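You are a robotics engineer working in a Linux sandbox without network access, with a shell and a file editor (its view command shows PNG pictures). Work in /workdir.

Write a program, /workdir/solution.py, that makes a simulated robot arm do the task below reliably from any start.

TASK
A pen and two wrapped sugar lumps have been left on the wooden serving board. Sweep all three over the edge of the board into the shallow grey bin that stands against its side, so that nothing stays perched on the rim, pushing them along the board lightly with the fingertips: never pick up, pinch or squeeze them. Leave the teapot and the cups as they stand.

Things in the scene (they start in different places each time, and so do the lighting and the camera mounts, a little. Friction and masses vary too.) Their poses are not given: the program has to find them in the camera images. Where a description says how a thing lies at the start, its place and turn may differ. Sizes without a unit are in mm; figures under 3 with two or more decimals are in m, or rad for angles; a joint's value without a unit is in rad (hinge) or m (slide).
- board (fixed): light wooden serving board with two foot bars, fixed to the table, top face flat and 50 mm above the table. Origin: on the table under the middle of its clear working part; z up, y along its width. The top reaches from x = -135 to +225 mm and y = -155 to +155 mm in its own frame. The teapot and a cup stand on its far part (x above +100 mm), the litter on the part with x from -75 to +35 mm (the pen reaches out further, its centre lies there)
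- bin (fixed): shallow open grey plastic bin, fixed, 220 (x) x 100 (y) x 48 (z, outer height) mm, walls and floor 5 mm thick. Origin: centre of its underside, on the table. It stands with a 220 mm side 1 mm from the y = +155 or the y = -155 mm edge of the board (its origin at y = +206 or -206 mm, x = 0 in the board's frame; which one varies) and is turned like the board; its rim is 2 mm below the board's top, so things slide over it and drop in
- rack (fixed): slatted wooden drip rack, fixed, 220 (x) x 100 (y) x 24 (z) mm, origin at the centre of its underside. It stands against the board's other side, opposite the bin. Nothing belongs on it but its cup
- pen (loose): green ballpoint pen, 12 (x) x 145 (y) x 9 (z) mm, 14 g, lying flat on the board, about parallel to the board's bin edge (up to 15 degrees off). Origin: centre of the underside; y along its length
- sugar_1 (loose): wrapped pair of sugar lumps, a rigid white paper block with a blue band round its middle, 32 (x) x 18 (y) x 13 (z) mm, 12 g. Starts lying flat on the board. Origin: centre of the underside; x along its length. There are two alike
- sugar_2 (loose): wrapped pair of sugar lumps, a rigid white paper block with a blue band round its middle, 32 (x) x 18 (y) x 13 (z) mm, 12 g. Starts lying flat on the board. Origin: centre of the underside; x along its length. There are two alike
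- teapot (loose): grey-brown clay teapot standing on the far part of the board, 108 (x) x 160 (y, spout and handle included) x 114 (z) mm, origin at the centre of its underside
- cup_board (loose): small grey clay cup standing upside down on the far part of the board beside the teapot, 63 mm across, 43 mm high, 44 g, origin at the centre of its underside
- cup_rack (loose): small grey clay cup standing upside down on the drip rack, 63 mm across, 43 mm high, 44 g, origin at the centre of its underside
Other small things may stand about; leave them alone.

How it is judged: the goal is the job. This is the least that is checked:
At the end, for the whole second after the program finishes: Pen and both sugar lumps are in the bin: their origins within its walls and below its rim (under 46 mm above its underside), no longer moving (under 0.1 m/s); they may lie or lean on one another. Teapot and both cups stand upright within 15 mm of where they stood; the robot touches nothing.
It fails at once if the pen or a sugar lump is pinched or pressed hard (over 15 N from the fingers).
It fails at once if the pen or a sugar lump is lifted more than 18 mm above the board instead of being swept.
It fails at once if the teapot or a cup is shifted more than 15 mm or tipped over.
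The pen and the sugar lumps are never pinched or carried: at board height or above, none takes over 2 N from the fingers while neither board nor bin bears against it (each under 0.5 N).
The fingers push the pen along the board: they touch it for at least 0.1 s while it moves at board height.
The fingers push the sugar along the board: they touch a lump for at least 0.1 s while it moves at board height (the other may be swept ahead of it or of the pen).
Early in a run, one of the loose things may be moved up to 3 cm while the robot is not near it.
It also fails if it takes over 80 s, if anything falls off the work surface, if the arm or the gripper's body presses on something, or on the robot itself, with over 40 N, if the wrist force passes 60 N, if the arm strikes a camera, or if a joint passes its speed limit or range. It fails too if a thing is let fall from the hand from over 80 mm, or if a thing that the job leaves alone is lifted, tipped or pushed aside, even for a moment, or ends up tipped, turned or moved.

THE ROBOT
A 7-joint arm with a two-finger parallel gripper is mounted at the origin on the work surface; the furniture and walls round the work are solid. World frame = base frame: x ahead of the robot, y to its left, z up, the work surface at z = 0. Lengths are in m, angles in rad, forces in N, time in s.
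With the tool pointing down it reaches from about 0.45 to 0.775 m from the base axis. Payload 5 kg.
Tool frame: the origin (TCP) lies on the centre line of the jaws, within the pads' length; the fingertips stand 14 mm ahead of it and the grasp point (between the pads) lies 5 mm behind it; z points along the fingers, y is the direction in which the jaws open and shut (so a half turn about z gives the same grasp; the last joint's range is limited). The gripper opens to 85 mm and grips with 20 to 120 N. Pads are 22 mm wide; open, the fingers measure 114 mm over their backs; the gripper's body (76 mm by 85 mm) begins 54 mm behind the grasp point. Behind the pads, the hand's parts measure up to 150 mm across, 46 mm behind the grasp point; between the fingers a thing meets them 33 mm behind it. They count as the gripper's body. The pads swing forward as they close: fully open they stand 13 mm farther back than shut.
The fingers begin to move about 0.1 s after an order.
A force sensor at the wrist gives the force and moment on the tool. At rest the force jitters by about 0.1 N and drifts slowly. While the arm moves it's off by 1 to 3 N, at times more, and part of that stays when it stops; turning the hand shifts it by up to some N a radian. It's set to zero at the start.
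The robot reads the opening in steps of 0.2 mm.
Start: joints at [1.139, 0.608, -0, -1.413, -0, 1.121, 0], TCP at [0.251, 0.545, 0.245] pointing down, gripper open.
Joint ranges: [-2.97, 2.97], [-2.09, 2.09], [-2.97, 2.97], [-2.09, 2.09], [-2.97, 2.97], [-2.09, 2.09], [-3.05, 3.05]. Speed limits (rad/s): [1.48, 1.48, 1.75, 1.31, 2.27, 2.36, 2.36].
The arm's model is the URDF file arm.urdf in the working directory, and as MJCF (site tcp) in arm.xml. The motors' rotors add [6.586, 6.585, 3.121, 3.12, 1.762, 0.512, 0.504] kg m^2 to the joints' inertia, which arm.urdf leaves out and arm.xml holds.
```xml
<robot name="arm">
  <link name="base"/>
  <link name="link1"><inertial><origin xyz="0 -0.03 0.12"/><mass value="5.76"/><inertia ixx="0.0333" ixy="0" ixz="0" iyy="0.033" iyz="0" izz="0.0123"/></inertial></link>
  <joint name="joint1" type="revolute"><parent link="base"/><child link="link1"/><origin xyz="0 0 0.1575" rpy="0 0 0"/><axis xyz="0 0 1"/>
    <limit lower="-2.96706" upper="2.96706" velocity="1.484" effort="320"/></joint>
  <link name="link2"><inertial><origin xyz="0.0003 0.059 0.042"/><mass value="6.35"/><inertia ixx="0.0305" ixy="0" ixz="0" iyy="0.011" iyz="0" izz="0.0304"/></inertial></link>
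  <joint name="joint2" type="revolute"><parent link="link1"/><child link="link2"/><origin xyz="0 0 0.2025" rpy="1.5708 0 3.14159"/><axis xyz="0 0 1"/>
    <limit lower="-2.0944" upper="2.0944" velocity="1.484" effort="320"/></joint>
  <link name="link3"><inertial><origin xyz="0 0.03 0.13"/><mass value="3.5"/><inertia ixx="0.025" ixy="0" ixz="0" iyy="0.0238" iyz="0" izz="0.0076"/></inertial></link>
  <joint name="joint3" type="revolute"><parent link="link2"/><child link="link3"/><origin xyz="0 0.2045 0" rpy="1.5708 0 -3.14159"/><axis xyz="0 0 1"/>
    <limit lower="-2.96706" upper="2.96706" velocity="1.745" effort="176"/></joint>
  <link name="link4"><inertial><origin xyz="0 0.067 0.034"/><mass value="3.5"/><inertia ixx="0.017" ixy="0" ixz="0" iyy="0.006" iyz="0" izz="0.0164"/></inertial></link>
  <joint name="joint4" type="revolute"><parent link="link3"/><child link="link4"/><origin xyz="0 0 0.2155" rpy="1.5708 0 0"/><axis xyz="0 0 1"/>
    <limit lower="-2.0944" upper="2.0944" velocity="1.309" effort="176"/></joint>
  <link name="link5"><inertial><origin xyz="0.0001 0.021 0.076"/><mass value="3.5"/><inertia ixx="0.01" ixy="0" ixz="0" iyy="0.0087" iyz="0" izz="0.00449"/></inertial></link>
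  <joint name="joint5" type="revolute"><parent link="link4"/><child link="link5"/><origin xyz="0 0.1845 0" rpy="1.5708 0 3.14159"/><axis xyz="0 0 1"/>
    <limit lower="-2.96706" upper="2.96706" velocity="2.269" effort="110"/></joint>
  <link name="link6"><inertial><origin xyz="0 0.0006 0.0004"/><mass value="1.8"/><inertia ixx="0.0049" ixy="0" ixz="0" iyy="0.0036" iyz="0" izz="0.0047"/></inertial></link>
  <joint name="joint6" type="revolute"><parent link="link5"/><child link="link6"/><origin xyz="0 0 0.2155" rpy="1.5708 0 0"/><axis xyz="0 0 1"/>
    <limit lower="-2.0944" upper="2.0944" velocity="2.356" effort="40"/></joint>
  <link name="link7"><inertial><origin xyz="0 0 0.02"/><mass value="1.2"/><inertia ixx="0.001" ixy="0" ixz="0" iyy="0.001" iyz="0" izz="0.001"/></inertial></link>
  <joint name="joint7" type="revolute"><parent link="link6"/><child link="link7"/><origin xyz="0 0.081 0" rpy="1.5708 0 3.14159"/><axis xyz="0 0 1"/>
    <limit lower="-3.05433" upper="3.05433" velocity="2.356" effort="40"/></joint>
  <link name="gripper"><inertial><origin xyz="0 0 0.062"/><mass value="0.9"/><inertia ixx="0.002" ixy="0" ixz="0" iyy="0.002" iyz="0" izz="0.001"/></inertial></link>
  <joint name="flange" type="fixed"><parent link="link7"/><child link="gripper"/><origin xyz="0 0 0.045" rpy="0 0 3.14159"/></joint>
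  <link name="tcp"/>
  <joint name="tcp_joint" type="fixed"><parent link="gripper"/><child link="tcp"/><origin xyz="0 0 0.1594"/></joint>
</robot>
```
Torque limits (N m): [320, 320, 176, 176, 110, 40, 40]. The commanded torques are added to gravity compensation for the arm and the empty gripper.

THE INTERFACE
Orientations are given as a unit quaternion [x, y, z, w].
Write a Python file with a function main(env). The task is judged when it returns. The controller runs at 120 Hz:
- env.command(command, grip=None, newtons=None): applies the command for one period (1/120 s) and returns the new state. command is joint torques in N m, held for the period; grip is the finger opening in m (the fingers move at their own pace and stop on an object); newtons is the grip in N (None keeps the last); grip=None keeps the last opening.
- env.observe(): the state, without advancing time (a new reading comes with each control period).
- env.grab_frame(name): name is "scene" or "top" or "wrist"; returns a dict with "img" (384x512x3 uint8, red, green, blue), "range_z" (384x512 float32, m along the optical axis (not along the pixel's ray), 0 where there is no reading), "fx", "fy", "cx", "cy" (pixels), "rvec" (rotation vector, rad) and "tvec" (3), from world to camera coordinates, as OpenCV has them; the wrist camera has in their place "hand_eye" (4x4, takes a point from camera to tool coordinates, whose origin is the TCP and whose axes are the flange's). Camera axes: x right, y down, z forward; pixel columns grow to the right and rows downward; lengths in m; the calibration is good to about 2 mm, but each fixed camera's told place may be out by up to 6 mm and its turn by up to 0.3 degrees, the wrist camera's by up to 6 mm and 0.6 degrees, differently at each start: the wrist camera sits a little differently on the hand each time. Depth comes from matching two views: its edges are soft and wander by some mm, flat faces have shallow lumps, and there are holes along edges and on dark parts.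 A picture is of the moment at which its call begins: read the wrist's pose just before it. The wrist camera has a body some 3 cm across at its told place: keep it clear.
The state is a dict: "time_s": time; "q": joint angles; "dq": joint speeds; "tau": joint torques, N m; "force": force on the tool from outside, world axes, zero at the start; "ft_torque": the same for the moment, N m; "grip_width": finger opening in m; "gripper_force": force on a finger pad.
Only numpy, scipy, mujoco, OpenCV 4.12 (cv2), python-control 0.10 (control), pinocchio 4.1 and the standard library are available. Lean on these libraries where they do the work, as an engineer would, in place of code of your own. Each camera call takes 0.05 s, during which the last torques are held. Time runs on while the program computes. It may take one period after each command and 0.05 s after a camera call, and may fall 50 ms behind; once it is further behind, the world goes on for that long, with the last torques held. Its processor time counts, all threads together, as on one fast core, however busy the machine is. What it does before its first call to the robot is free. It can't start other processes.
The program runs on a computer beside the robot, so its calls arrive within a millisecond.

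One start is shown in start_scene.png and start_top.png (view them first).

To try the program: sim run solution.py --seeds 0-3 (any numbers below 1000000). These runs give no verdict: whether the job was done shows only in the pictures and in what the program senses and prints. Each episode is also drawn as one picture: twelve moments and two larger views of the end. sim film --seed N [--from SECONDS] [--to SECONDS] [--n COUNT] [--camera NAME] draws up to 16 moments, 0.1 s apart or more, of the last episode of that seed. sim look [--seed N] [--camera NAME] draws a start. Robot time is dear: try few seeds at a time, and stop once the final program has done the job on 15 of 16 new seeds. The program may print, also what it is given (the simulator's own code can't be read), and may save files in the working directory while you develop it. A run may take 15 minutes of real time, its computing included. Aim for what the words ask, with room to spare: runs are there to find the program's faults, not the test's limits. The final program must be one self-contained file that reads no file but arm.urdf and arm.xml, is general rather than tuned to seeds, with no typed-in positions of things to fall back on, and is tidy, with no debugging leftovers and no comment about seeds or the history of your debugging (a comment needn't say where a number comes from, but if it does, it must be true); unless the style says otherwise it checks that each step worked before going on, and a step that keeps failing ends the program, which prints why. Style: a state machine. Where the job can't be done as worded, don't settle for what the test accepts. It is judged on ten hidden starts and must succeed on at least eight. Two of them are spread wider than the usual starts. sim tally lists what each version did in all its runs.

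View /workdir/start_scene.png

View /workdir/start_top.png

```bash
cd /workdir; ls -la; cat arm.xml; sim --help; sim run --help; sim look --help; sim film --help; nproc
```

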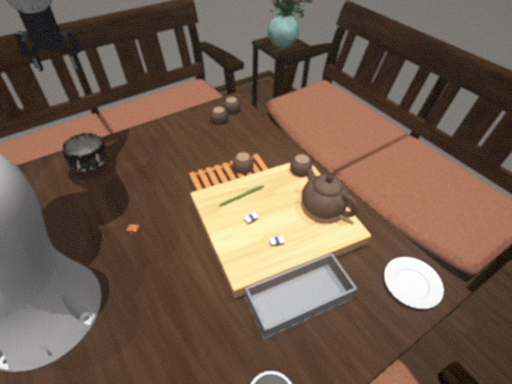

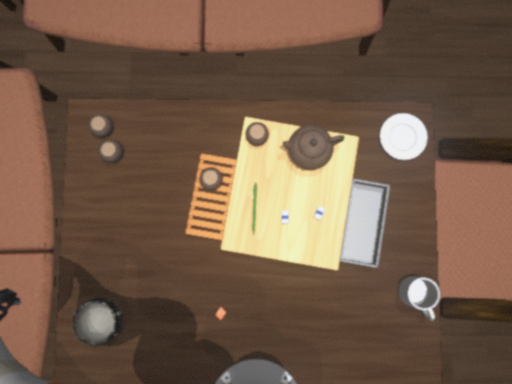

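```text
total 624
drwxr-xr-x  3 agent agent   4096 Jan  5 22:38 .
drwxr-xr-x 23 root  root    4096 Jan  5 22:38 ..
-rw-r--r--  1 agent agent   3293 Jan  1  1970 arm.urdf
-rw-r--r--  1 agent agent   2247 Jan  1  1970 arm.xml
drwxr-xr-x  2 agent agent   4096 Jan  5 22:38 pics
-rw-r--r--  1 agent agent 341447 Jan  1  1970 start_scene.png
-rw-r--r--  1 agent agent 272621 Jan  1  1970 start_top.png
<mujoco model="arm">
  <compiler angle="radian" eulerseq="XYZ"/>
  <worldbody>
    <body name="link1" pos="0 0 0.1575" euler="0 0 0">
      <joint name="joint1" axis="0 0 1" range="-2.96706 2.96706" armature="6.59"/>
      <inertial pos="0 -0.03 0.12" mass="5.76" fullinertia="0.0333 0.033 0.0123 0 0 0"/>
      <body name="link2" pos="0 0 0.2025" euler="1.5708 0 3.14159">
        <joint name="joint2" axis="0 0 1" range="-2.0944 2.0944" armature="6.58"/>
        <inertial pos="0.0003 0.059 0.042" mass="6.35" fullinertia="0.0305 0.011 0.0304 0 0 0"/>
        <body name="link3" pos="0 0.2045 0" euler="1.5708 0 -3.14159">
          <joint name="joint3" axis="0 0 1" range="-2.96706 2.96706" armature="3.12"/>
          <inertial pos="0 0.03 0.13" mass="3.5" fullinertia="0.025 0.0238 0.0076 0 0 0"/>
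          <body name="link4" pos="0 0 0.2155" euler="1.5708 0 0">
            <joint name="joint4" axis="0 0 1" range="-2.0944 2.0944" armature="3.12"/>
            <inertial pos="0 0.067 0.034" mass="3.5" fullinertia="0.017 0.006 0.0164 0 0 0"/>
            <body name="link5" pos="0 0.1845 0" euler="1.5708 0 3.14159">
              <joint name="joint5" axis="0 0 1" range="-2.96706 2.96706" armature="1.76"/>
              <inertial pos="0.0001 0.021 0.076" mass="3.5" fullinertia="0.01 0.0087 0.00449 0 0 0"/>
              <body name="link6" pos="0 0 0.2155" euler="1.5708 0 0">
                <joint name="joint6" axis="0 0 1" range="-2.0944 2.0944" armature="0.512"/>
                <inertial pos="0 0.0006 0.0004" mass="1.8" fullinertia="0.0049 0.0036 0.0047 0 0 0"/>
                <body name="link7" pos="0 0.081 0" euler="1.5708 0 3.14159">
                  <joint name="joint7" axis="0 0 1" range="-3.05433 3.05433" armature="0.504"/>
                  <inertial pos="0 0 0.02" mass="1.2" fullinertia="0.001 0.001 0.001 0 0 0"/>
                  <body name="gripper" pos="0 0 0.045" euler="0 0 3.14159">
                    <inertial pos="0 0 0.062" mass="0.9" diaginertia="0.002 0.002 0.001"/>
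                    <site name="tcp" pos="0 0 0.1594"/>
                  </body>
                </body>
              </body>
            </body>
          </body>
        </body>
      </body>
    </body>
  </worldbody>
</mujoco>usage: sim [-h] {run,look,film,tally} ...

positional arguments:
  {run,look,film,tally}

options:
  -h, --help            show this help message and exit
usage: sim run [-h] [--seeds SEEDS] [--film] program

positional arguments:
  program

options:
  -h, --help     show this help message and exit
  --seeds SEEDS
  --film
usage: sim look [-h] [--seed SEED] [--camera CAMERA]

options:
  -h, --help       show this help message and exit
  --seed SEED
  --camera CAMERA
usage: sim film [-h] [--seed SEED] [--from START] [--to STOP] [--n N]
                [--camera CAMERA]

options:
  -h, --help       show this help message and exit
  --seed SEED
  --from START
  --to STOP
  --n N
  --camera CAMERA
4
```

```bash
cd /workdir; for s in 1 2 3 4 5 6 7 8 9 10 11 12; do sim look --seed $s --camera top; done; sim look --seed 1 --camera wrist; ls pics; sim tally
```

```text
picture: /workdir/pics/look_1.png
picture: /workdir/pics/look_2.png
picture: /workdir/pics/look_3.png
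picture: /workdir/pics/look_4.png
picture: /workdir/pics/look_5.png
picture: /workdir/pics/look_6.png
picture: /workdir/pics/look_7.png
picture: /workdir/pics/look_8.png
picture: /workdir/pics/look_9.png
picture: /workdir/pics/look_10.png
picture: /workdir/pics/look_11.png
picture: /workdir/pics/look_12.png
picture: /workdir/pics/look_13.png
look_1.png
look_10.png
look_11.png
look_12.png
look_13.png
look_2.png
look_3.png
look_4.png
look_5.png
look_6.png
look_7.png
look_8.png
look_9.png
no runs yet
```

```bash
cd /workdir; python3 -c "
import cv2,numpy as np
im=[cv2.imread(f'pics/look_{i}.png') for i in range(1,13)]
print(im[0].shape)
im=[cv2.resize(i,(512,384)) for i in im]
cv2.imwrite('/tmp/m.png',np.vstack([np.hstack(im[i:i+3]) for i in range(0,12,3)]))"
```

View /tmp/m.png

View /workdir/pics/look_13.png

```text
(384, 512, 3)
```

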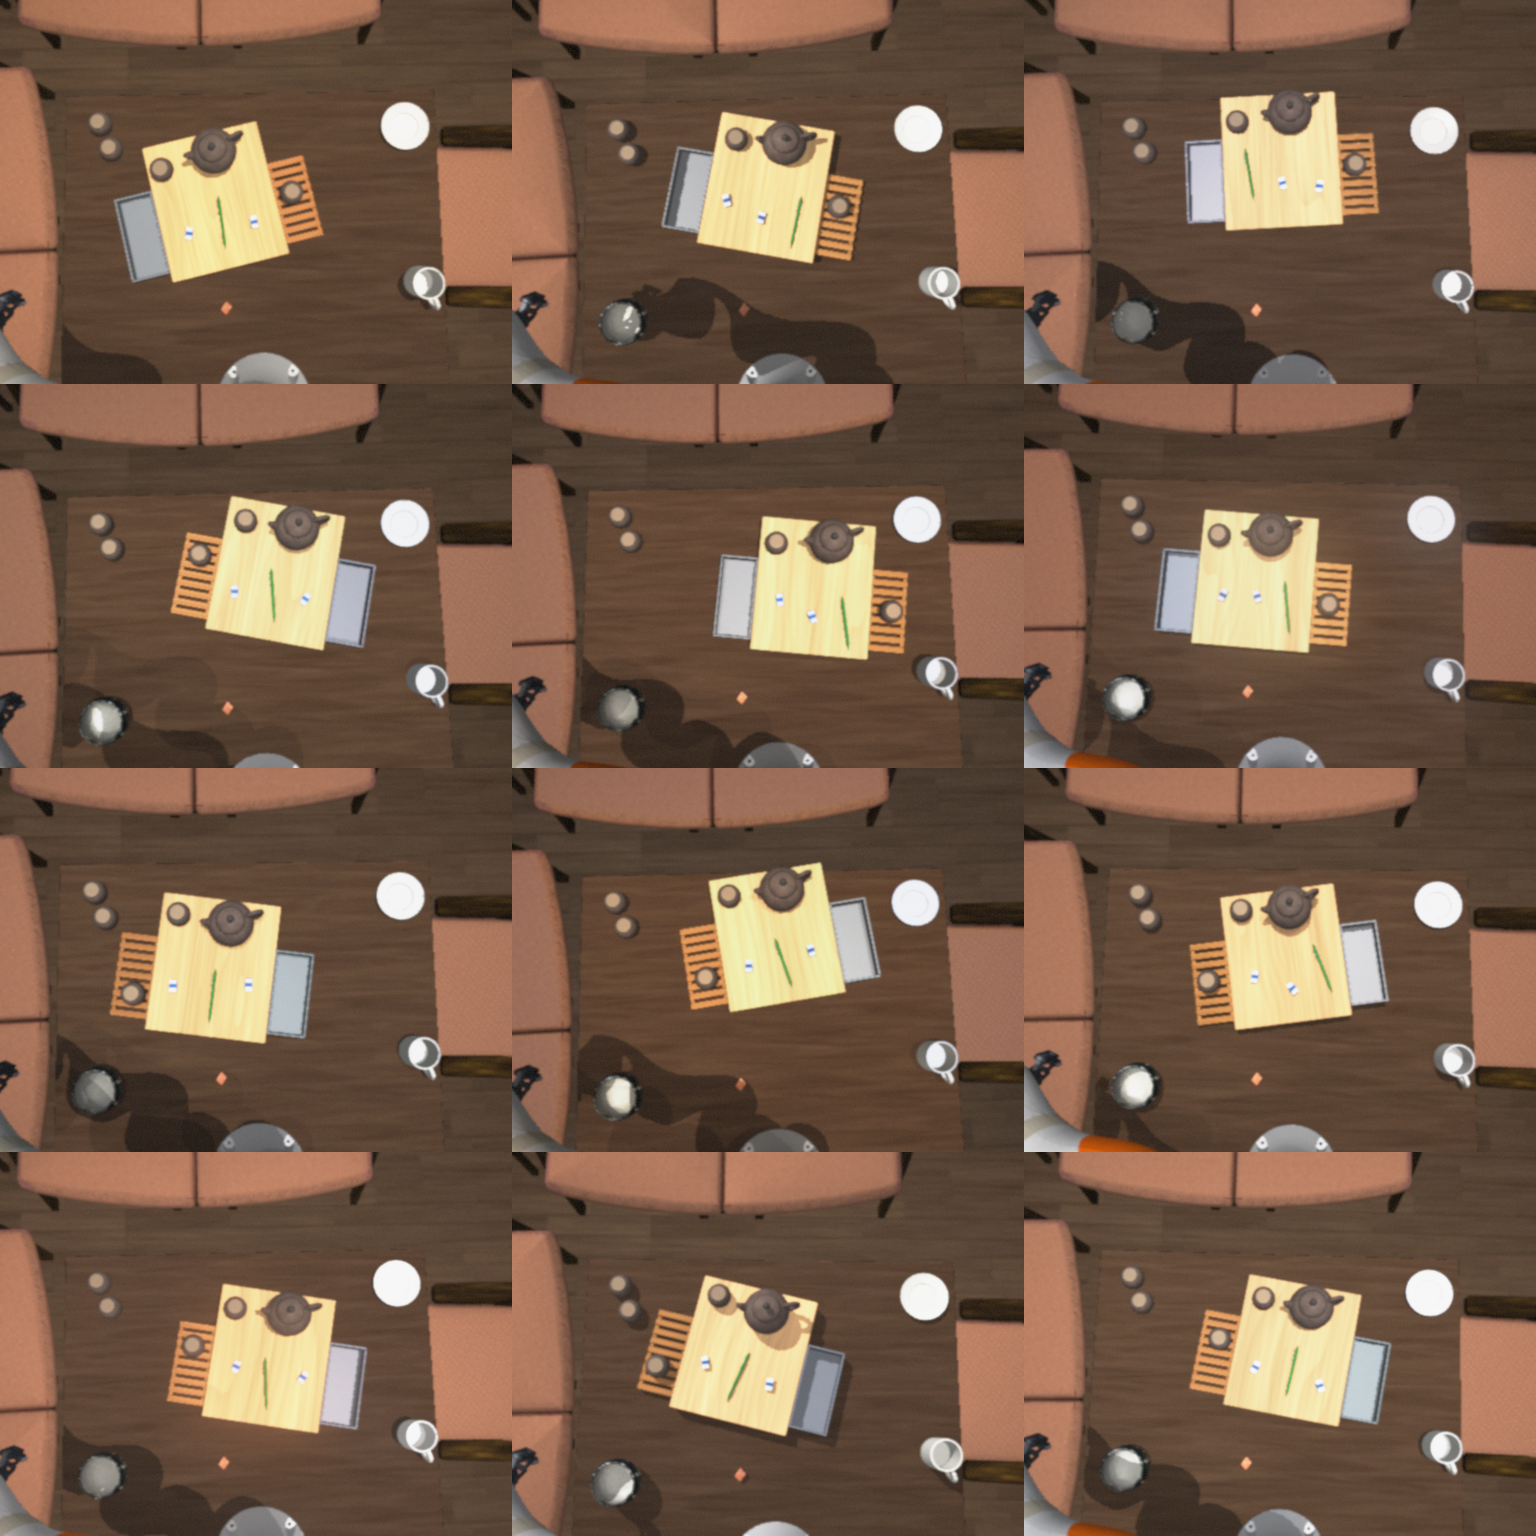

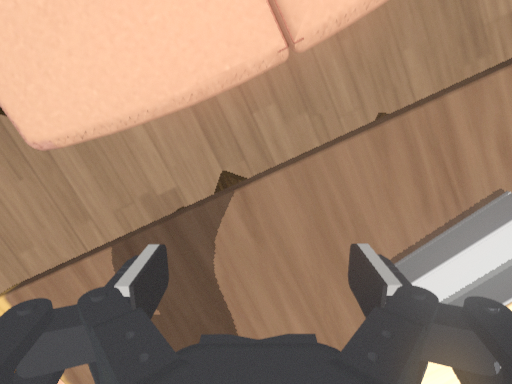

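```bash
mkdir -p /workdir/dev; cd /workdir; cat > dev/probe.py <<'EOF'
import numpy as np, mujoco, pickle, time
from scipy.spatial.transform import Rotation as Rot
m=mujoco.MjModel.from_xml_path('arm.xml'); m.opt.gravity[:]=0; d=mujoco.MjData(m)
def fk(q):
    d.qpos[:]=q; mujoco.mj_kinematics(m,d); mujoco.mj_comPos(m,d)
    J=np.zeros((6,7)); mujoco.mj_jacSite(m,d,J[:3],J[3:],0)
    return d.site_xpos[0].copy(), d.site_xmat[0].reshape(3,3).copy(), J
def down(y):
    c,s=np.cos(y),np.sin(y); return np.array([[c,s,0],[s,-c,0],[0,0,-1.]])
def main(env):
    s=env.observe(); out={}; log=[]
    S=dict(s=s,qd=np.array(s['q']),v=np.zeros(7),I=np.zeros(7),grip=None)
    p,R,_=fk(s['q']); print(p,R)
    S['pose']=np.r_[p,np.arctan2(R[1,0],R[0,0])]
    def step(pose):
        q=S['qd'].copy()
        for _ in range(2):
            p,R,J=fk(q); e=np.r_[pose[:3]-p,Rot.from_matrix(down(pose[3])@R.T).as_rotvec(),-q[2]]
            q+=np.linalg.solve(np.vstack([J,np.eye(7)[2]]),e)
        v=(q-S['qd'])*120; a=np.clip((v-S['v'])*120,-8,8); S['qd']=q; S['v']=v; S['pose']=pose
        s=S['s']; e=q-s['q']; S['I']+=e/120
        d.qpos[:]=s['q']; d.qvel[:]=s['dq']; d.qacc[:]=a+900*e+55*(v-s['dq'])+4000*S['I']; mujoco.mj_inverse(m,d)
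        tau=d.qfrc_inverse.copy()
        S['s']=s=env.command(tau,grip=S['grip'],newtons=20)
        log.append(np.r_[s['time_s'],pose,fk(s['q'])[0],s['force'],s['grip_width'],tau,s['dq'],s['q']])
    def move(g,T,stop=None):
        a=S['pose'].copy(); n=int(T*120)
        for i in range(1,n+1):
            u=i/n; step(a+(np.array(g)-a)*(10*u**3-15*u**4+6*u**5))
            if stop and stop(): return True
    def snap(tag,cams):
        for c in cams:
            s=env.observe(); p,R,_=fk(s['q']); f=env.grab_frame(c); f.update(p=p,R=R,w=s['grip_width']); out[tag+'_'+c]=f
            S['s']=env.observe(); move(S['pose'],.1)
    snap('start',['top','scene','wrist']); print(out['start_wrist']['hand_eye'])
    f=out['start_top']; v,u=np.mgrid[:384,:512]; z=f['range_z']
    P=(np.dstack([(u-f['cx'])/f['fx']*z,(v-f['cy'])/f['fy']*z,z])-np.ravel(f['tvec']))@Rot.from_rotvec(np.ravel(f['rvec'])).as_matrix()
    k=(abs(P[...,2]-.05)<.015)&(f['img'][...,1]>170)&(f['img'][...,0].astype(int)-f['img'][...,2]>40)
    c=P[k].mean(0); print(c)
    y0=S['pose'][3]-1.139
    x,y=c[0]-.06,c[1]
    move([x,y,.28,y0+np.pi/2],3); move(S['pose'],.3); snap('a',['top','scene','wrist'])
    S['grip']=.01; move([x,y,.28,y0],2);move(S['pose'],.3); snap('b',['wrist'])
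    move([x,y,.28,y0-np.pi/2],2);move(S['pose'],.3); snap('c',['wrist'])
    move([x,y,.18,y0-np.pi/2],1);move(S['pose'],.3); snap('d',['wrist'])
    x-=.04;y+=.04
    for w in (0,.01,.05):
        S['grip']=w; move([x,y,.072,y0-np.pi/2],1.5); move(S['pose'],.4); snap(f'low{w}',['wrist','scene'])
        f0=S['s']['force'][2]
        r=move([x,y,.052,y0-np.pi/2],4,lambda:S['s']['force'][2]-f0>4)
        print(w,S['s']['grip_width'],r,fk(S['s']['q'])[0],S['pose'])
        move([x,y,.072,y0-np.pi/2],.5)
    out['log']=np.array(log); pickle.dump(out,open('dev/probe.pkl','wb'))
EOF
sim run dev/probe.py --seeds 1
```

```text
seed 1: ran (25.58 s)
  peaks (forces smoothed over 0.04 s; joint_speed as a share of its limit): {'wrist_N': 7.37, 'joint_speed': 0.62}
  printed:
    [0.25098243 0.5446931  0.24484404] [[ 4.18500605e-01  9.08216418e-01 -4.26618691e-04]
     [ 9.08216004e-01 -4.18500821e-01 -8.67304705e-04]
     [-9.66240646e-04 -2.44943796e-05 -9.99999533e-01]]
    [[ 1.88010969e-04 -9.64966959e-01 -2.62371366e-01  6.64981805e-02]
     [ 9.99999791e-01  3.43666286e-04 -5.47375591e-04 -3.21536754e-03]
     [ 6.18367552e-04 -2.62371208e-01  9.64966822e-01 -1.27546380e-01]
     [ 0.00000000e+00  0.00000000e+00  0.00000000e+00  1.00000000e+00]]
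    [0.49317649 0.12104517 0.04706107]
    0 0.0 True [0.39317943 0.16105413 0.06402375] [ 0.39317649  0.16104517  0.06409164 -1.57079398]
    0.01 0.01008 True [0.39319068 0.16105171 0.06427843] [ 0.39317649  0.16104517  0.06431945 -1.57079398]
    0.05 0.05004 True [0.39319573 0.16105131 0.06093978] [ 0.39317649  0.16104517  0.06098636 -1.57079398]
seed 1 drawn, picture: /workdir/pics/film_1_1.png
1 run
```

```bash
cd /workdir; cat > /tmp/v.py <<'EOF'
import pickle,cv2,numpy as np
np.set_printoptions(precision=4,suppress=True,linewidth=200)
o=pickle.load(open('dev/probe.pkl','rb'))
ks=['a_top','a_scene','a_wrist','b_wrist','c_wrist','d_wrist','low0_wrist','low0.01_wrist','low0.05_wrist','low0.01_scene']
im=[o[k]['img'][...,::-1] for k in ks]
for k in['c_wrist','low0.01_wrist']:
    z=o[k]['range_z']; lo,hi=np.percentile(z[z>0],[1,99]); c=cv2.applyColorMap(np.clip((z-lo)/(hi-lo)*255,0,255).astype('u1'),cv2.COLORMAP_TURBO); c[z==0]=0; im.append(c)
cv2.imwrite('/tmp/m.png',np.vstack([np.hstack(im[i:i+3]) for i in range(0,12,3)]))
L=o['log']; e=L[:,1:4]-L[:,5:8]
for r,x in list(zip(L,e))[::60]: print(round(r[0],2),x*1e3,r[8:12],r[12:19])
for k in ['a_top','a_scene','a_wrist']: print({a:b for a,b in o[k].items() if a not in('img','range_z')})
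EOF
python3 /tmp/v.py
```

View /tmp/m.png

```text
0.06 [-0.0294 -0.0546 -0.0109] [ 4.1555  7.9549 -0.427   0.0853] [   2.463  -109.8742   -1.0525  -48.6212   -0.7661   -8.7785    0.2391]
0.66 [-0.0329  0.1196 -0.01  ] [ 0.2795  0.392  -0.3437  0.0853] [-2.1309 -2.3911 -0.3025 -1.4329  0.015  -0.0059 -0.1973]
1.16 [-0.4852  1.1374 -0.1105] [-1.1938  0.2297 -0.9637  0.0853] [-4.8985 -3.3905 -0.5993 -2.0737 -0.1637 -0.041  -0.4938]
1.66 [-0.8667  2.0571 -0.1624] [-0.3618  1.9829 -0.8082  0.0853] [-4.9465 -0.9185 -0.3708 -0.3376 -0.0715  0.0838 -0.5838]
2.16 [-0.908   2.1523 -0.1724] [ 1.4843  1.0644 -0.674   0.0853] [-1.2876  2.3221  0.4247  1.5418 -0.0926  0.0772 -0.2724]
2.66 [-0.5893  1.3511 -0.1089] [0.837  0.0474 1.2795 0.0853] [3.7354 1.6531 0.6983 0.8006 0.0993 0.0166 0.2144]
3.16 [-0.1173  0.2605 -0.0238] [ 0.9188  0.0453 -0.1444  0.0853] [ 4.0379 -0.3769  0.6244 -0.29    0.0173 -0.0109  0.2765]
3.66 [-0.0052  0.0043 -0.0142] [ 0.3933  0.3474 -0.1272  0.0853] [ 0.3303  0.0226  0.0379 -0.1596 -0.0947 -0.0359  0.0239]
4.31 [-0.0129  0.0073 -0.0142] [ 0.7819  0.5635 -0.2414  0.0848] [-0.3751 -0.1692 -0.1592 -0.2675 -0.1325 -0.0009  0.6146]
4.81 [ 0.001  -0.0047 -0.0041] [0.2214 0.31   0.3689 0.0113] [ 0.0544  0.4923 -0.0803  0.0264  0.0646  0.0393  1.3978]
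5.31 [ 0.0053  0.0023 -0.0015] [-1.2454 -0.273   0.1198  0.0101] [-0.1875 -0.2007  0.1045 -0.2087  0.0003 -0.0424  0.2738]
5.81 [-0.007  -0.0038  0.0017] [-2.0146 -0.2605 -0.3979  0.0101] [ 0.5993 -0.1028 -0.0742 -0.1489  0.0671 -0.0195 -0.8458]
6.31 [-0.0038 -0.0066 -0.0072] [-1.6288  0.0549  0.1361  0.0101] [-0.602  -0.1333 -0.3853 -0.2007  0.0021  0.0068  0.0138]
6.86 [-0.0141  0.0019 -0.0011] [-1.6569  0.6061 -0.1308  0.0101] [-0.0495 -0.4151 -0.1907 -0.0386 -0.1381 -0.0064  0.9537]
7.36 [0.007  0.0126 0.0061] [-3.5167  0.2931  0.4558  0.0101] [-0.317   0.4656 -0.1279 -0.0497 -0.107   0.0068  1.2762]
7.86 [-0.0089 -0.0071 -0.0031] [-3.0874  1.7602 -0.4392  0.0101] [-0.2332  0.0718  0.0276  0.01   -0.0834  0.0311 -0.0372]
8.36 [-0.0029  0.0067  0.0003] [-2.5185  1.9185 -0.1948  0.0101] [ 0.0535 -0.5317 -0.0355 -0.0509 -0.0814  0.0155 -0.8895]
8.86 [-0.0025 -0.0074 -0.0149] [-2.5718  2.0178 -0.1145  0.0101] [ 0.2242  0.2188  0.0902 -0.1517 -0.0081 -0.0109 -0.0159]
9.41 [0.0282 0.0174 1.1183] [-2.5962  2.6677  0.5413  0.0101] [ 0.3599  7.691   0.107  -2.5664  0.1414 -0.7589  0.025 ]
9.91 [-0.0132 -0.0122  0.6782] [-2.4489  2.2169 -1.2447  0.0101] [ 0.3012 -8.1985 -0.0035  2.1181  0.0062  0.6313 -0.0332]
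10.46 [-0.0147  0.0822 -0.0788] [-2.6114  1.8124  0.4101  0.0101] [ 3.1263  5.2049  0.9494  0.7913 -0.3743  0.0257  0.0126]
10.96 [ 0.267  -0.2597  0.6856] [-2.0966  2.4417  1.8677  0.    ] [ 3.1902  4.0063  0.2738 -1.564   0.0078 -0.4209  0.169 ]
11.46 [ 0.4102 -0.3936  1.0706] [-2.2462  1.9109 -0.5099  0.    ] [-1.0943 -0.9746 -0.1831  0.9045 -0.1405  0.0272 -0.0125]
11.96 [-0.0011 -0.0201  0.0549] [-2.4377  2.062  -0.1224  0.    ] [-0.74   -3.4835 -0.1253  0.7955 -0.1107  0.1495 -0.1009]
12.51 [ 0.0202 -0.0017  0.0355] [-2.2603  2.164   0.0452  0.    ] [ 0.1463 -1.6144 -0.2356 -0.3639 -0.1868  0.0223  0.0264]
13.06 [-0.0018 -0.0148  0.0018] [-2.5359  1.9173  0.2672  0.    ] [ 0.2291  0.7571 -0.0027 -0.2849 -0.0135  0.0001  0.018 ]
13.56 [-0.0058 -0.0081  0.0265] [-2.2774  2.1657  0.2481  0.    ] [-0.1816 -0.2541 -0.285  -0.0799  0.0676 -0.0445 -0.0132]
14.06 [-0.0053 -0.0038  0.0552] [-2.2062  2.0104 -0.1983  0.    ] [ 0.12    0.0281  0.0922  0.026  -0.002  -0.0014  0.0195]
14.56 [-0.0441 -0.0202 -0.0509] [-1.2914  2.7335 -0.3683  0.    ] [-0.0715  3.4501 -0.0141 -0.8231  0.0134 -0.1028  0.0262]
15.06 [ 0.0075 -0.0021  0.0157] [-2.0453  2.3154 -0.2104  0.    ] [ 0.0327 -0.38   -0.069  -0.1166 -0.1385  0.0571 -0.0182]
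15.56 [-0.016   0.0115 -0.0067] [-2.4827  1.9362  0.0325  0.0101] [ 0.0615  0.3111  0.0337 -0.3429  0.1047  0.0242 -0.0093]
16.06 [0.0127 0.003  0.0126] [-2.3262  1.9883 -0.3749  0.0101] [-0.2388 -0.6547  0.0438 -0.0449 -0.0047  0.03   -0.0168]
16.56 [-0.0018  0.0125  0.0091] [-2.6659  2.0646 -0.5498  0.0101] [-0.2675 -0.3468 -0.2341  0.2164 -0.0695 -0.0303  0.0247]
17.16 [-0.0017 -0.0143  0.0015] [-2.4679  2.2877  0.1219  0.0101] [-0.6286  0.2618 -0.2678 -0.2332 -0.2216  0.0114 -0.0334]
17.66 [ 0.0077 -0.0099  0.0058] [-2.663   2.1504 -0.1616  0.0101] [ 0.0492  0.8826 -0.0695  0.1731 -0.0383 -0.0053 -0.0028]
18.16 [-0.0007  0.0016  0.0379] [-2.4625  1.8805 -0.1369  0.0101] [ 0.0901 -0.0341  0.3139  0.0451  0.022  -0.0333  0.0189]
18.66 [0.0093 0.0007 0.0685] [-2.421   2.0753  0.0228  0.0101] [-0.5288  0.6893 -0.1891  0.0515 -0.0644 -0.0076 -0.0047]
19.16 [-0.004  -0.0016 -0.1797] [-2.8596  1.6132 -0.5252  0.0101] [ 0.2127 -2.1557 -0.0284  0.0792  0.0942  0.1287 -0.02  ]
19.66 [0.0123 0.0031 0.0134] [-2.439   1.8103  0.1125  0.0209] [ 0.4726 -0.0466  0.208   0.3082 -0.1013  0.0097 -0.0076]
20.16 [0.0145 0.008  0.0087] [-2.3429  2.1741 -0.1306  0.05  ] [ 0.4081 -0.2862  0.18    0.1014  0.0021  0.0042 -0.0109]
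20.66 [ 0.0017 -0.0083 -0.0009] [-2.2768  1.7928 -0.1196  0.05  ] [ 0.2222  0.1111  0.4019 -0.411  -0.0521  0.0251 -0.0231]
21.16 [-0.0062 -0.0041 -0.0063] [-2.3556  2.0119  0.0166  0.05  ] [ 0.0184  0.3182 -0.099  -0.2888  0.0941 -0.0376  0.0028]
21.76 [0.0447 0.032  0.0151] [-2.3824  2.2765  0.3446  0.05  ] [ 0.4014  0.1032  0.065  -0.0503 -0.0945 -0.0532  0.0215]
22.26 [ 0.0082 -0.0053  0.0128] [-2.2575  2.4581 -0.0322  0.05  ] [-0.026   0.7973 -0.061   0.0784  0.0222 -0.0221  0.0216]
22.76 [ 0.0173 -0.007   0.0513] [-2.331   1.9232  0.3932  0.05  ] [ 0.044   0.3492 -0.0503  0.1473  0.0748 -0.0495 -0.0384]
23.26 [-0.0089  0.0011  0.0719] [-2.135   2.307   0.0142  0.05  ] [ 0.0945  0.1317 -0.2948  0.0191 -0.0912 -0.0284 -0.0107]
23.76 [-0.0047  0.0056  0.081 ] [-2.3668  2.202   0.3072  0.05  ] [-0.101  -0.3172 -0.2017  0.0965 -0.0989  0.0261  0.0074]
24.26 [-0.0155  0.0015 -0.0369] [-2.2841  2.2403  0.2196  0.05  ] [-0.2413  2.6551  0.2293 -0.2515  0.2451 -0.1099  0.0264]
{'fx': 504.0134496241243, 'fy': 504.0134496241243, 'cx': 257.8555095653823, 'cy': 191.45281909416136, 'rvec': array([ 2.153 , -2.1943,  0.1129]), 'tvec': array([0.0222, 0.5403, 1.3154]), 'p': array([0.4332, 0.121 , 0.28  ]), 'R': array([[-0.,  1.,  0.],
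       [ 1.,  0., -0.],
       [-0.,  0., -1.]]), 'w': 0.08532000000000001}
{'fx': 349.2765046322938, 'fy': 349.2765046322938, 'cx': 253.86309277777787, 'cy': 189.29964906226311, 'rvec': array([ 2.2768, -0.7523,  0.2993]), 'tvec': array([-0.4521,  0.3036,  0.7253]), 'p': array([0.4332, 0.1211, 0.28  ]), 'R': array([[ 0.,  1., -0.],
       [ 1., -0.,  0.],
       [ 0., -0., -1.]]), 'w': 0.08532000000000001}
{'fx': 301.1019722404643, 'fy': 301.1019722404643, 'cx': 258.65433211422555, 'cy': 192.0663180551031, 'hand_eye': array([[ 0.0002, -0.965 , -0.2624,  0.0665],
       [ 1.    ,  0.0003, -0.0005, -0.0032],
       [ 0.0006, -0.2624,  0.965 , -0.1275],
       [ 0.    ,  0.    ,  0.    ,  1.    ]]), 'p': array([0.4332, 0.121 , 0.28  ]), 'R': array([[-0.0001,  1.    , -0.    ],
       [ 1.    ,  0.0001, -0.    ],
       [-0.    , -0.    , -1.    ]]), 'w': 0.08532000000000001}
```

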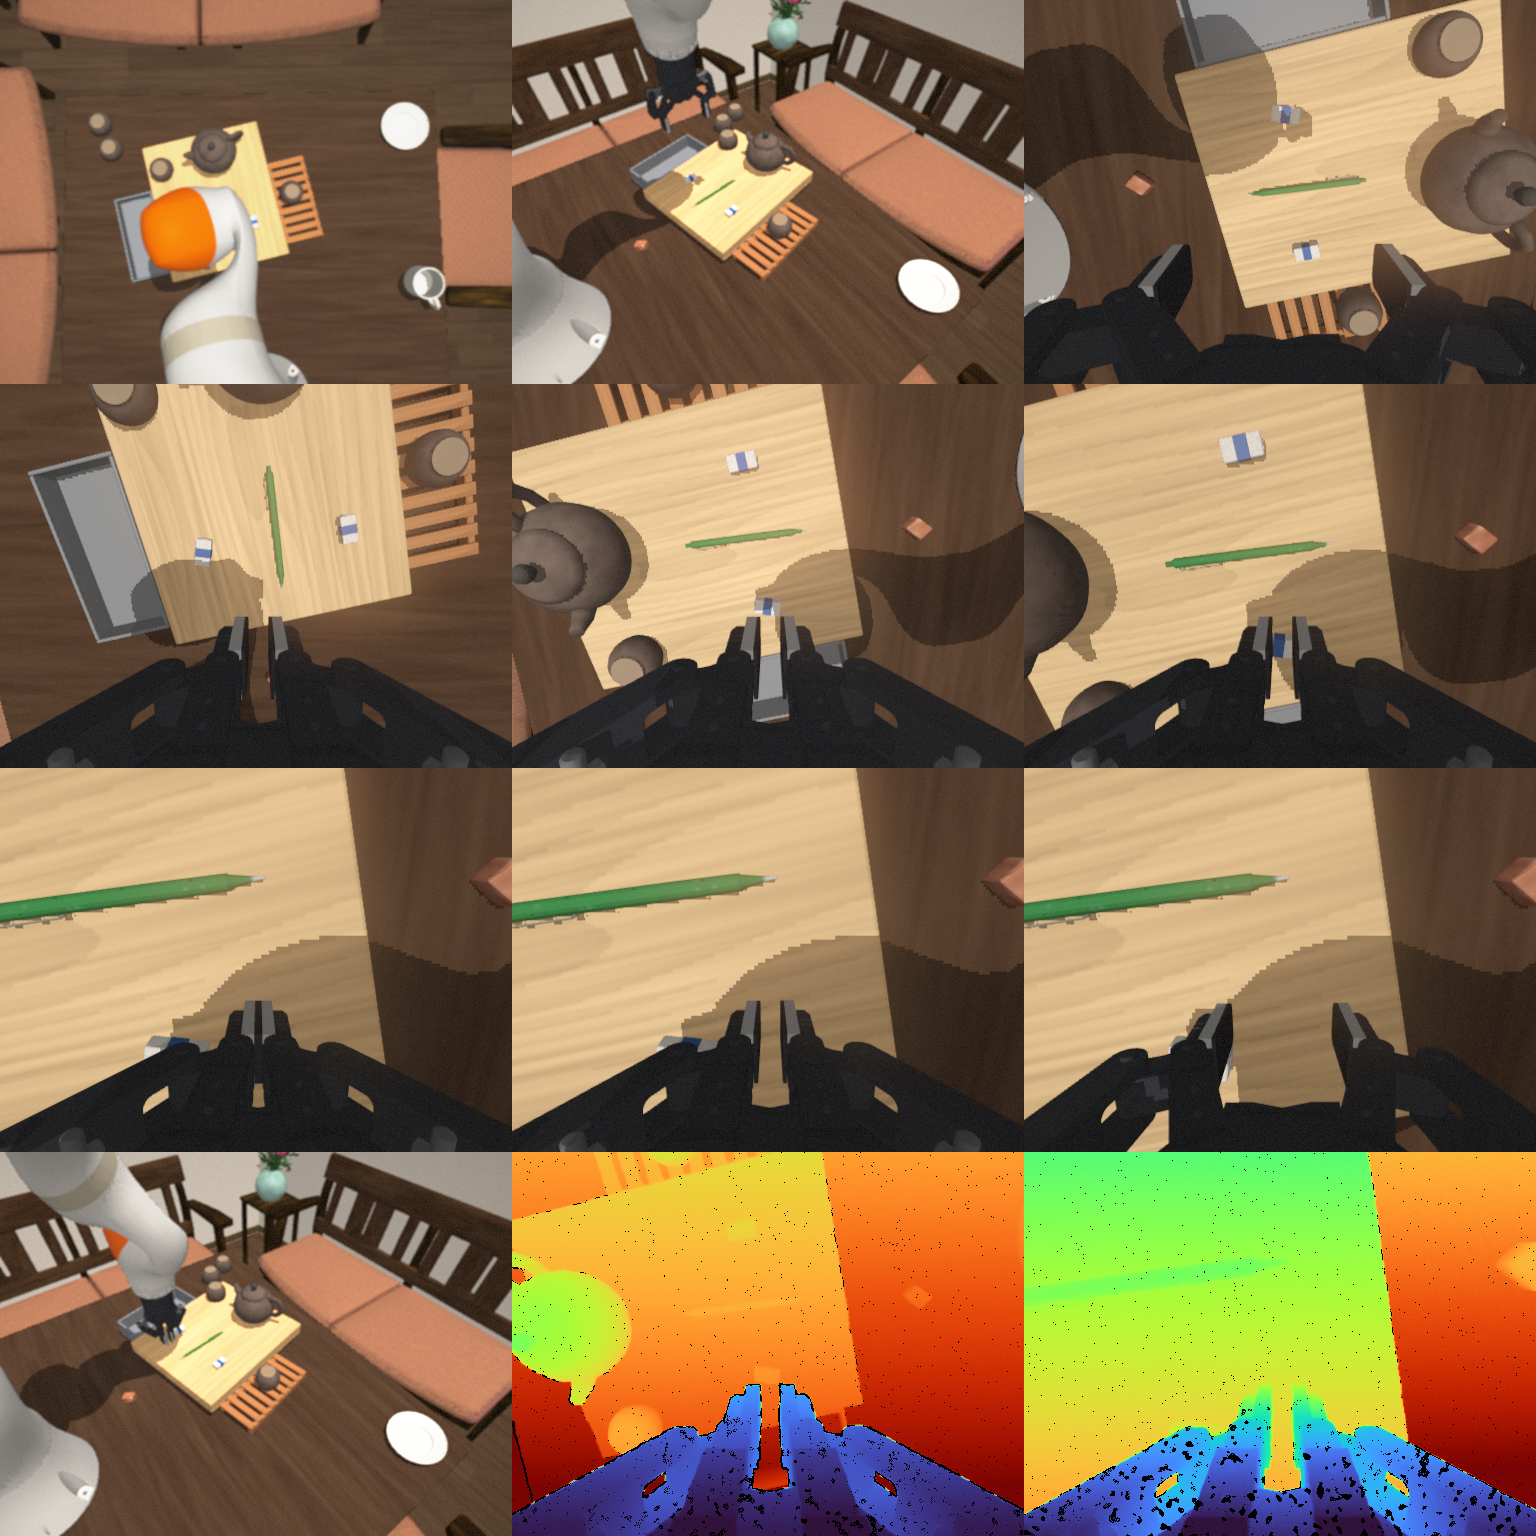

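```bash
cd /workdir; cat > /tmp/v.py <<'EOF'
import pickle,cv2,numpy as np
np.set_printoptions(precision=1,suppress=True,linewidth=200)
o=pickle.load(open('dev/probe.pkl','rb'))
v,u=np.mgrid[:384,:512]
def rays(f): return np.dstack([(u-f['cx'])/f['fx'],(v-f['cy'])/f['fy'],np.ones(u.shape)])
for k in ['start_top','start_scene','a_wrist','b_wrist','c_wrist','d_wrist','low0.01_wrist']:
    f=o[k]
    if 'hand_eye' in f: H=f['hand_eye']; R=f['R']@H[:3,:3]; t=f['R']@H[:3,3]+f['p']
    else: R=cv2.Rodrigues(f['rvec'])[0].T; t=-R@f['tvec']
    D=rays(f)@R.T; P=D*f['range_z'][...,None]+t
    hsv=cv2.cvtColor(f['img'],cv2.COLOR_RGB2HSV); I=f['img'].astype(int)
    b=(abs(P[...,2]-.05)<.012)&(I[...,1]>150)&(I[...,0]-I[...,2]>40); b=cv2.erode(b.astype('u1'),np.ones((9,9)))>0
    Q=P[b]; A=np.c_[Q[:,:2]-Q[:,:2].mean(0),np.ones(len(Q))]; c=np.linalg.lstsq(A,Q[:,2],rcond=None)[0]
    print(k,'plane',c*1e3,'sd',(A@c-Q[:,2]).std()*1e3, 'hsv',np.median(hsv[b],0))
    for nm,m,z in(('blue',(I[...,2]-I[...,0]>20)&(I[...,2]>60),.063),('green',(I[...,1]-I[...,0]>8)&(I[...,1]-I[...,2]>15),.055)):
        m&=abs(P[...,2]-.055)<.02
        n,l,st,_=cv2.connectedComponentsWithStats(m.astype('u1'))
        W=t+D*((z-t[2])/D[...,2])[...,None]
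        for i in range(1,n):
            if st[i,4]>5: print('  ',nm,st[i,4],W[l==i].mean(0)*1e3,P[l==i].mean(0)*1e3,np.median(hsv[l==i],0),np.array(cv2.minAreaRect((W[l==i][:,:2]*1e3).astype('f4'))[1]))
ims=[]
for k in ['c_wrist','low0.05_wrist','a_wrist']:
    f=o[k];H=f['hand_eye']; P=(rays(f)*f['range_z'][...,None])@H[:3,:3].T+H[:3,3]
    m=(f['range_z']>0)&(P[...,2]<.014); m=cv2.erode(m.astype('u1'),np.ones((3,3)))>0; Q=P[m]*1e3
    print(k)
    for z in range(10,-90,-8):
        s=Q[abs(Q[:,2]-z)<2]
        if len(s)>10 and (s[:,1]<0).any() and (s[:,1]>0).any(): print(z,'x',np.percentile(s[:,0],[50,98]),'y',np.percentile(s[s[:,1]<0,1],[1,50,99]),np.percentile(s[s[:,1]>0,1],[1,50,99]))
a=cv2.resize(o['b_wrist']['img'][210:310,200:320,::-1],None,fx=6,fy=6); b=cv2.resize(o['low0.01_wrist']['img'][210:310,200:320,::-1],None,fx=6,fy=6)
cv2.imwrite('/tmp/m.png',np.hstack([a,b]))
EOF
python3 /tmp/v.py
```

View /tmp/m.png

```text
start_top plane [-1.8  3.4 47.1] sd 2.884726907017195 hsv [ 24.  94. 246.]
   blue 22 [459.5  24.9  63. ] [459.7  24.9  58. ] [109.   77.  220.5] [12.9  7.7]
   blue 24 [433.2 192.2  63. ] [433.2 192.5  61.1] [109.   95.  219.5] [13.  10.2]
   green 113 [462.1 108.5  55. ] [462.2 108.6  53.7] [ 47. 113. 167.] [120.5   6.6]
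start_scene plane [ 2.9  4.9 48.9] sd 1.495093843260729 hsv [ 24.  88. 254.]
   blue 18 [438.2 178.8  63. ] [439.5 182.3  59.6] [110.  89. 215.] [22.6  7.4]
   blue 23 [466.2  12.4  63. ] [467.3  14.5  60.3] [110.  92. 222.] [ 9.6 19.8]
   green 98 [467.1 100.4  55. ] [466.9 100.1  55.4] [ 50.5 116.  167.5] [125.8   8. ]
a_wrist plane [-3.1 -2.6 50.8] sd 0.7602350273131667 hsv [ 18.  91. 229.]
   blue 62 [433.8 187.4  63. ] [433.8 187.4  63.6] [113.  85. 176.] [8.8 8.5]
   blue 106 [459.7  15.2  63. ] [459.5  15.8  64.2] [110. 105. 176.] [ 9.8 18.1]
   green 563 [459.1  97.9  55. ] [458.8  98.9  58.9] [ 43. 101. 152.] [137.3   7.2]
b_wrist plane [-2.6  3.1 50.8] sd 0.7823613016529948 hsv [ 18.  91. 229.]
   blue 123 [461.3  21.9  63. ] [461.4  22.1  63.7] [118.  61. 175.] [ 9.  17.1]
   blue 127 [434.  189.7  63. ] [434.2 189.5  64.4] [110. 104. 174.] [17.8  9.4]
   green 649 [465.4 105.5  55. ] [465.8 105.7  58.8] [ 41. 100. 153.] [137.3   7. ]
c_wrist plane [ 2.8  2.7 51.2] sd 0.7795815747689903 hsv [ 18.  89. 236.]
   blue 151 [468.3  20.3  63. ] [468.2  20.4  64.1] [118.  60. 187.] [ 9.5 17.1]
   blue 100 [441.  188.7  63. ] [441.  188.2  64.3] [117.   67.  133.5] [16.7  9.9]
   green 641 [472.9 104.4  55. ] [472.5 103.8  58.8] [ 43. 101. 158.] [137.6   7.6]
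d_wrist plane [ 3.   2.6 50.9] sd 0.7011496769962254 hsv [ 18.  93. 220.]
   blue 325 [468.1  19.8  63. ] [468.   20.   63.8] [113.  81. 172.] [ 9.9 17.5]
   blue 225 [440.  184.7  63. ] [440.  184.5  63.2] [109. 134. 100.] [21.9  9. ]
   green 1379 [471. 104.  55.] [470.5 103.3  58.5] [ 49. 107. 140.] [139.    8.4]
low0.01_wrist plane [ 3.   2.6 50.5] sd 0.6414643554625928 hsv [ 18.  93. 222.]
   blue 99 [436.3 174.   63. ] [438.6 178.5  55.1] [108. 149.  79.] [5.1 8.5]
   green 4418 [463.3 102.9  55. ] [461.7 102.7  58.3] [ 59. 113. 137.] [122.8   8.6]
c_wrist
2 x [8.3 9. ] y [-21.  -13.9  -9.6] [ 2.5  7.1 13.2]
-6 x [7. 9.] y [-21.4 -14.6  -8.9] [ 1.3  7.2 13.6]
-14 x [8.1 9.1] y [-20.4 -13.1  -8.6] [ 1.4  6.5 14.1]
-22 x [6.  9.3] y [-14.6  -9.7  -8.7] [ 1.3  2.5 12.2]
-30 x [ 9.4 11.6] y [-29.9 -13.1 -10.2] [ 3.   9.4 25.3]
-38 x [ 9.7 11.6] y [-41.8 -27.9 -10.6] [ 3.5 22.3 35.7]
-46 x [ 7.1 10.8] y [-46.9 -37.3 -10.6] [ 3.5 29.7 38.8]
-54 x [ 9.7 15.2] y [-52.7 -39.5 -10.5] [ 3.2 32.5 45.4]
-62 x [ 9.2 15.4] y [-56.7 -43.6  -2.4] [ 0.7 36.9 50.2]
-70 x [ 9.9 15.6] y [-62.  -21.5  -0.3] [ 0.3 37.4 54.2]
-78 x [16.7 17.8] y [-57.9 -16.4 -10.6] [ 3.6  8.4 48.9]
low0.05_wrist
10 x [52.8 62.2] y [-121.6  -73.5  -28.9] [21.4 21.5 21.6]
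2 x [5.  9.3] y [-41.8 -29.  -28.3] [20.9 21.3 32.5]
-6 x [5.1 9.3] y [-54.2 -30.3 -28.4] [21.  22.7 34.5]
-14 x [4.8 9.1] y [-43.2 -30.6 -28.3] [20.9 23.4 47.2]
-22 x [7.3 9.2] y [-57.3 -29.2 -28.2] [21.1 23.4 40.1]
-30 x [ 8.8 10.7] y [-66.1 -34.4 -13.6] [21.5 26.9 43.9]
-38 x [ 9.5 11.6] y [-63.  -46.2 -28.8] [20.9 33.  51.2]
-46 x [-2.6 10.4] y [-61.6 -50.5 -28.8] [21.1 44.1 53.7]
-54 x [ 9.6 15.2] y [-63.  -53.2 -14.4] [14.7 45.8 55.9]
-62 x [ 9.  15.4] y [-64.4 -30.1  -0.8] [ 0.6 45.7 56.9]
-70 x [ 9.5 15.5] y [-63.8 -23.6  -0.8] [ 0.5 19.4 56. ]
-78 x [16.2 17.9] y [-56.9 -20.8 -13.1] [ 6.3 11.2 49.6]
a_wrist
-6 x [2.9 8.8] y [-51.5 -46.3 -45.6] [38.5 39.  43.7]
-14 x [4.7 9.3] y [-58.6 -46.5 -45.7] [38.5 39.2 51. ]
-22 x [4.8 9.3] y [-58.5 -46.7 -45.8] [38.5 39.2 51.4]
-30 x [5.3 9.4] y [-58.3 -46.6 -45.7] [38.4 39.2 51. ]
-38 x [6.9 9.7] y [-52.4 -47.7 -45.6] [35.6 40.7 47.5]
-46 x [ 9.7 11.7] y [-71.4 -57.3 -44.6] [36.4 48.5 65. ]
-54 x [-0.  11.1] y [-75.7 -63.6 -43.4] [35.9 57.7 68.1]
-62 x [ 9.3 15.4] y [-70.6 -38.3  -0.3] [ 0.4 32.3 62.1]
-70 x [ 9.5 15.6] y [-64.  -20.4  -0.9] [ 1.1 24.3 56.9]
-78 x [15.2 17.6] y [-34.4 -27.7 -15.2] [ 8.4 19.7 27. ]
```

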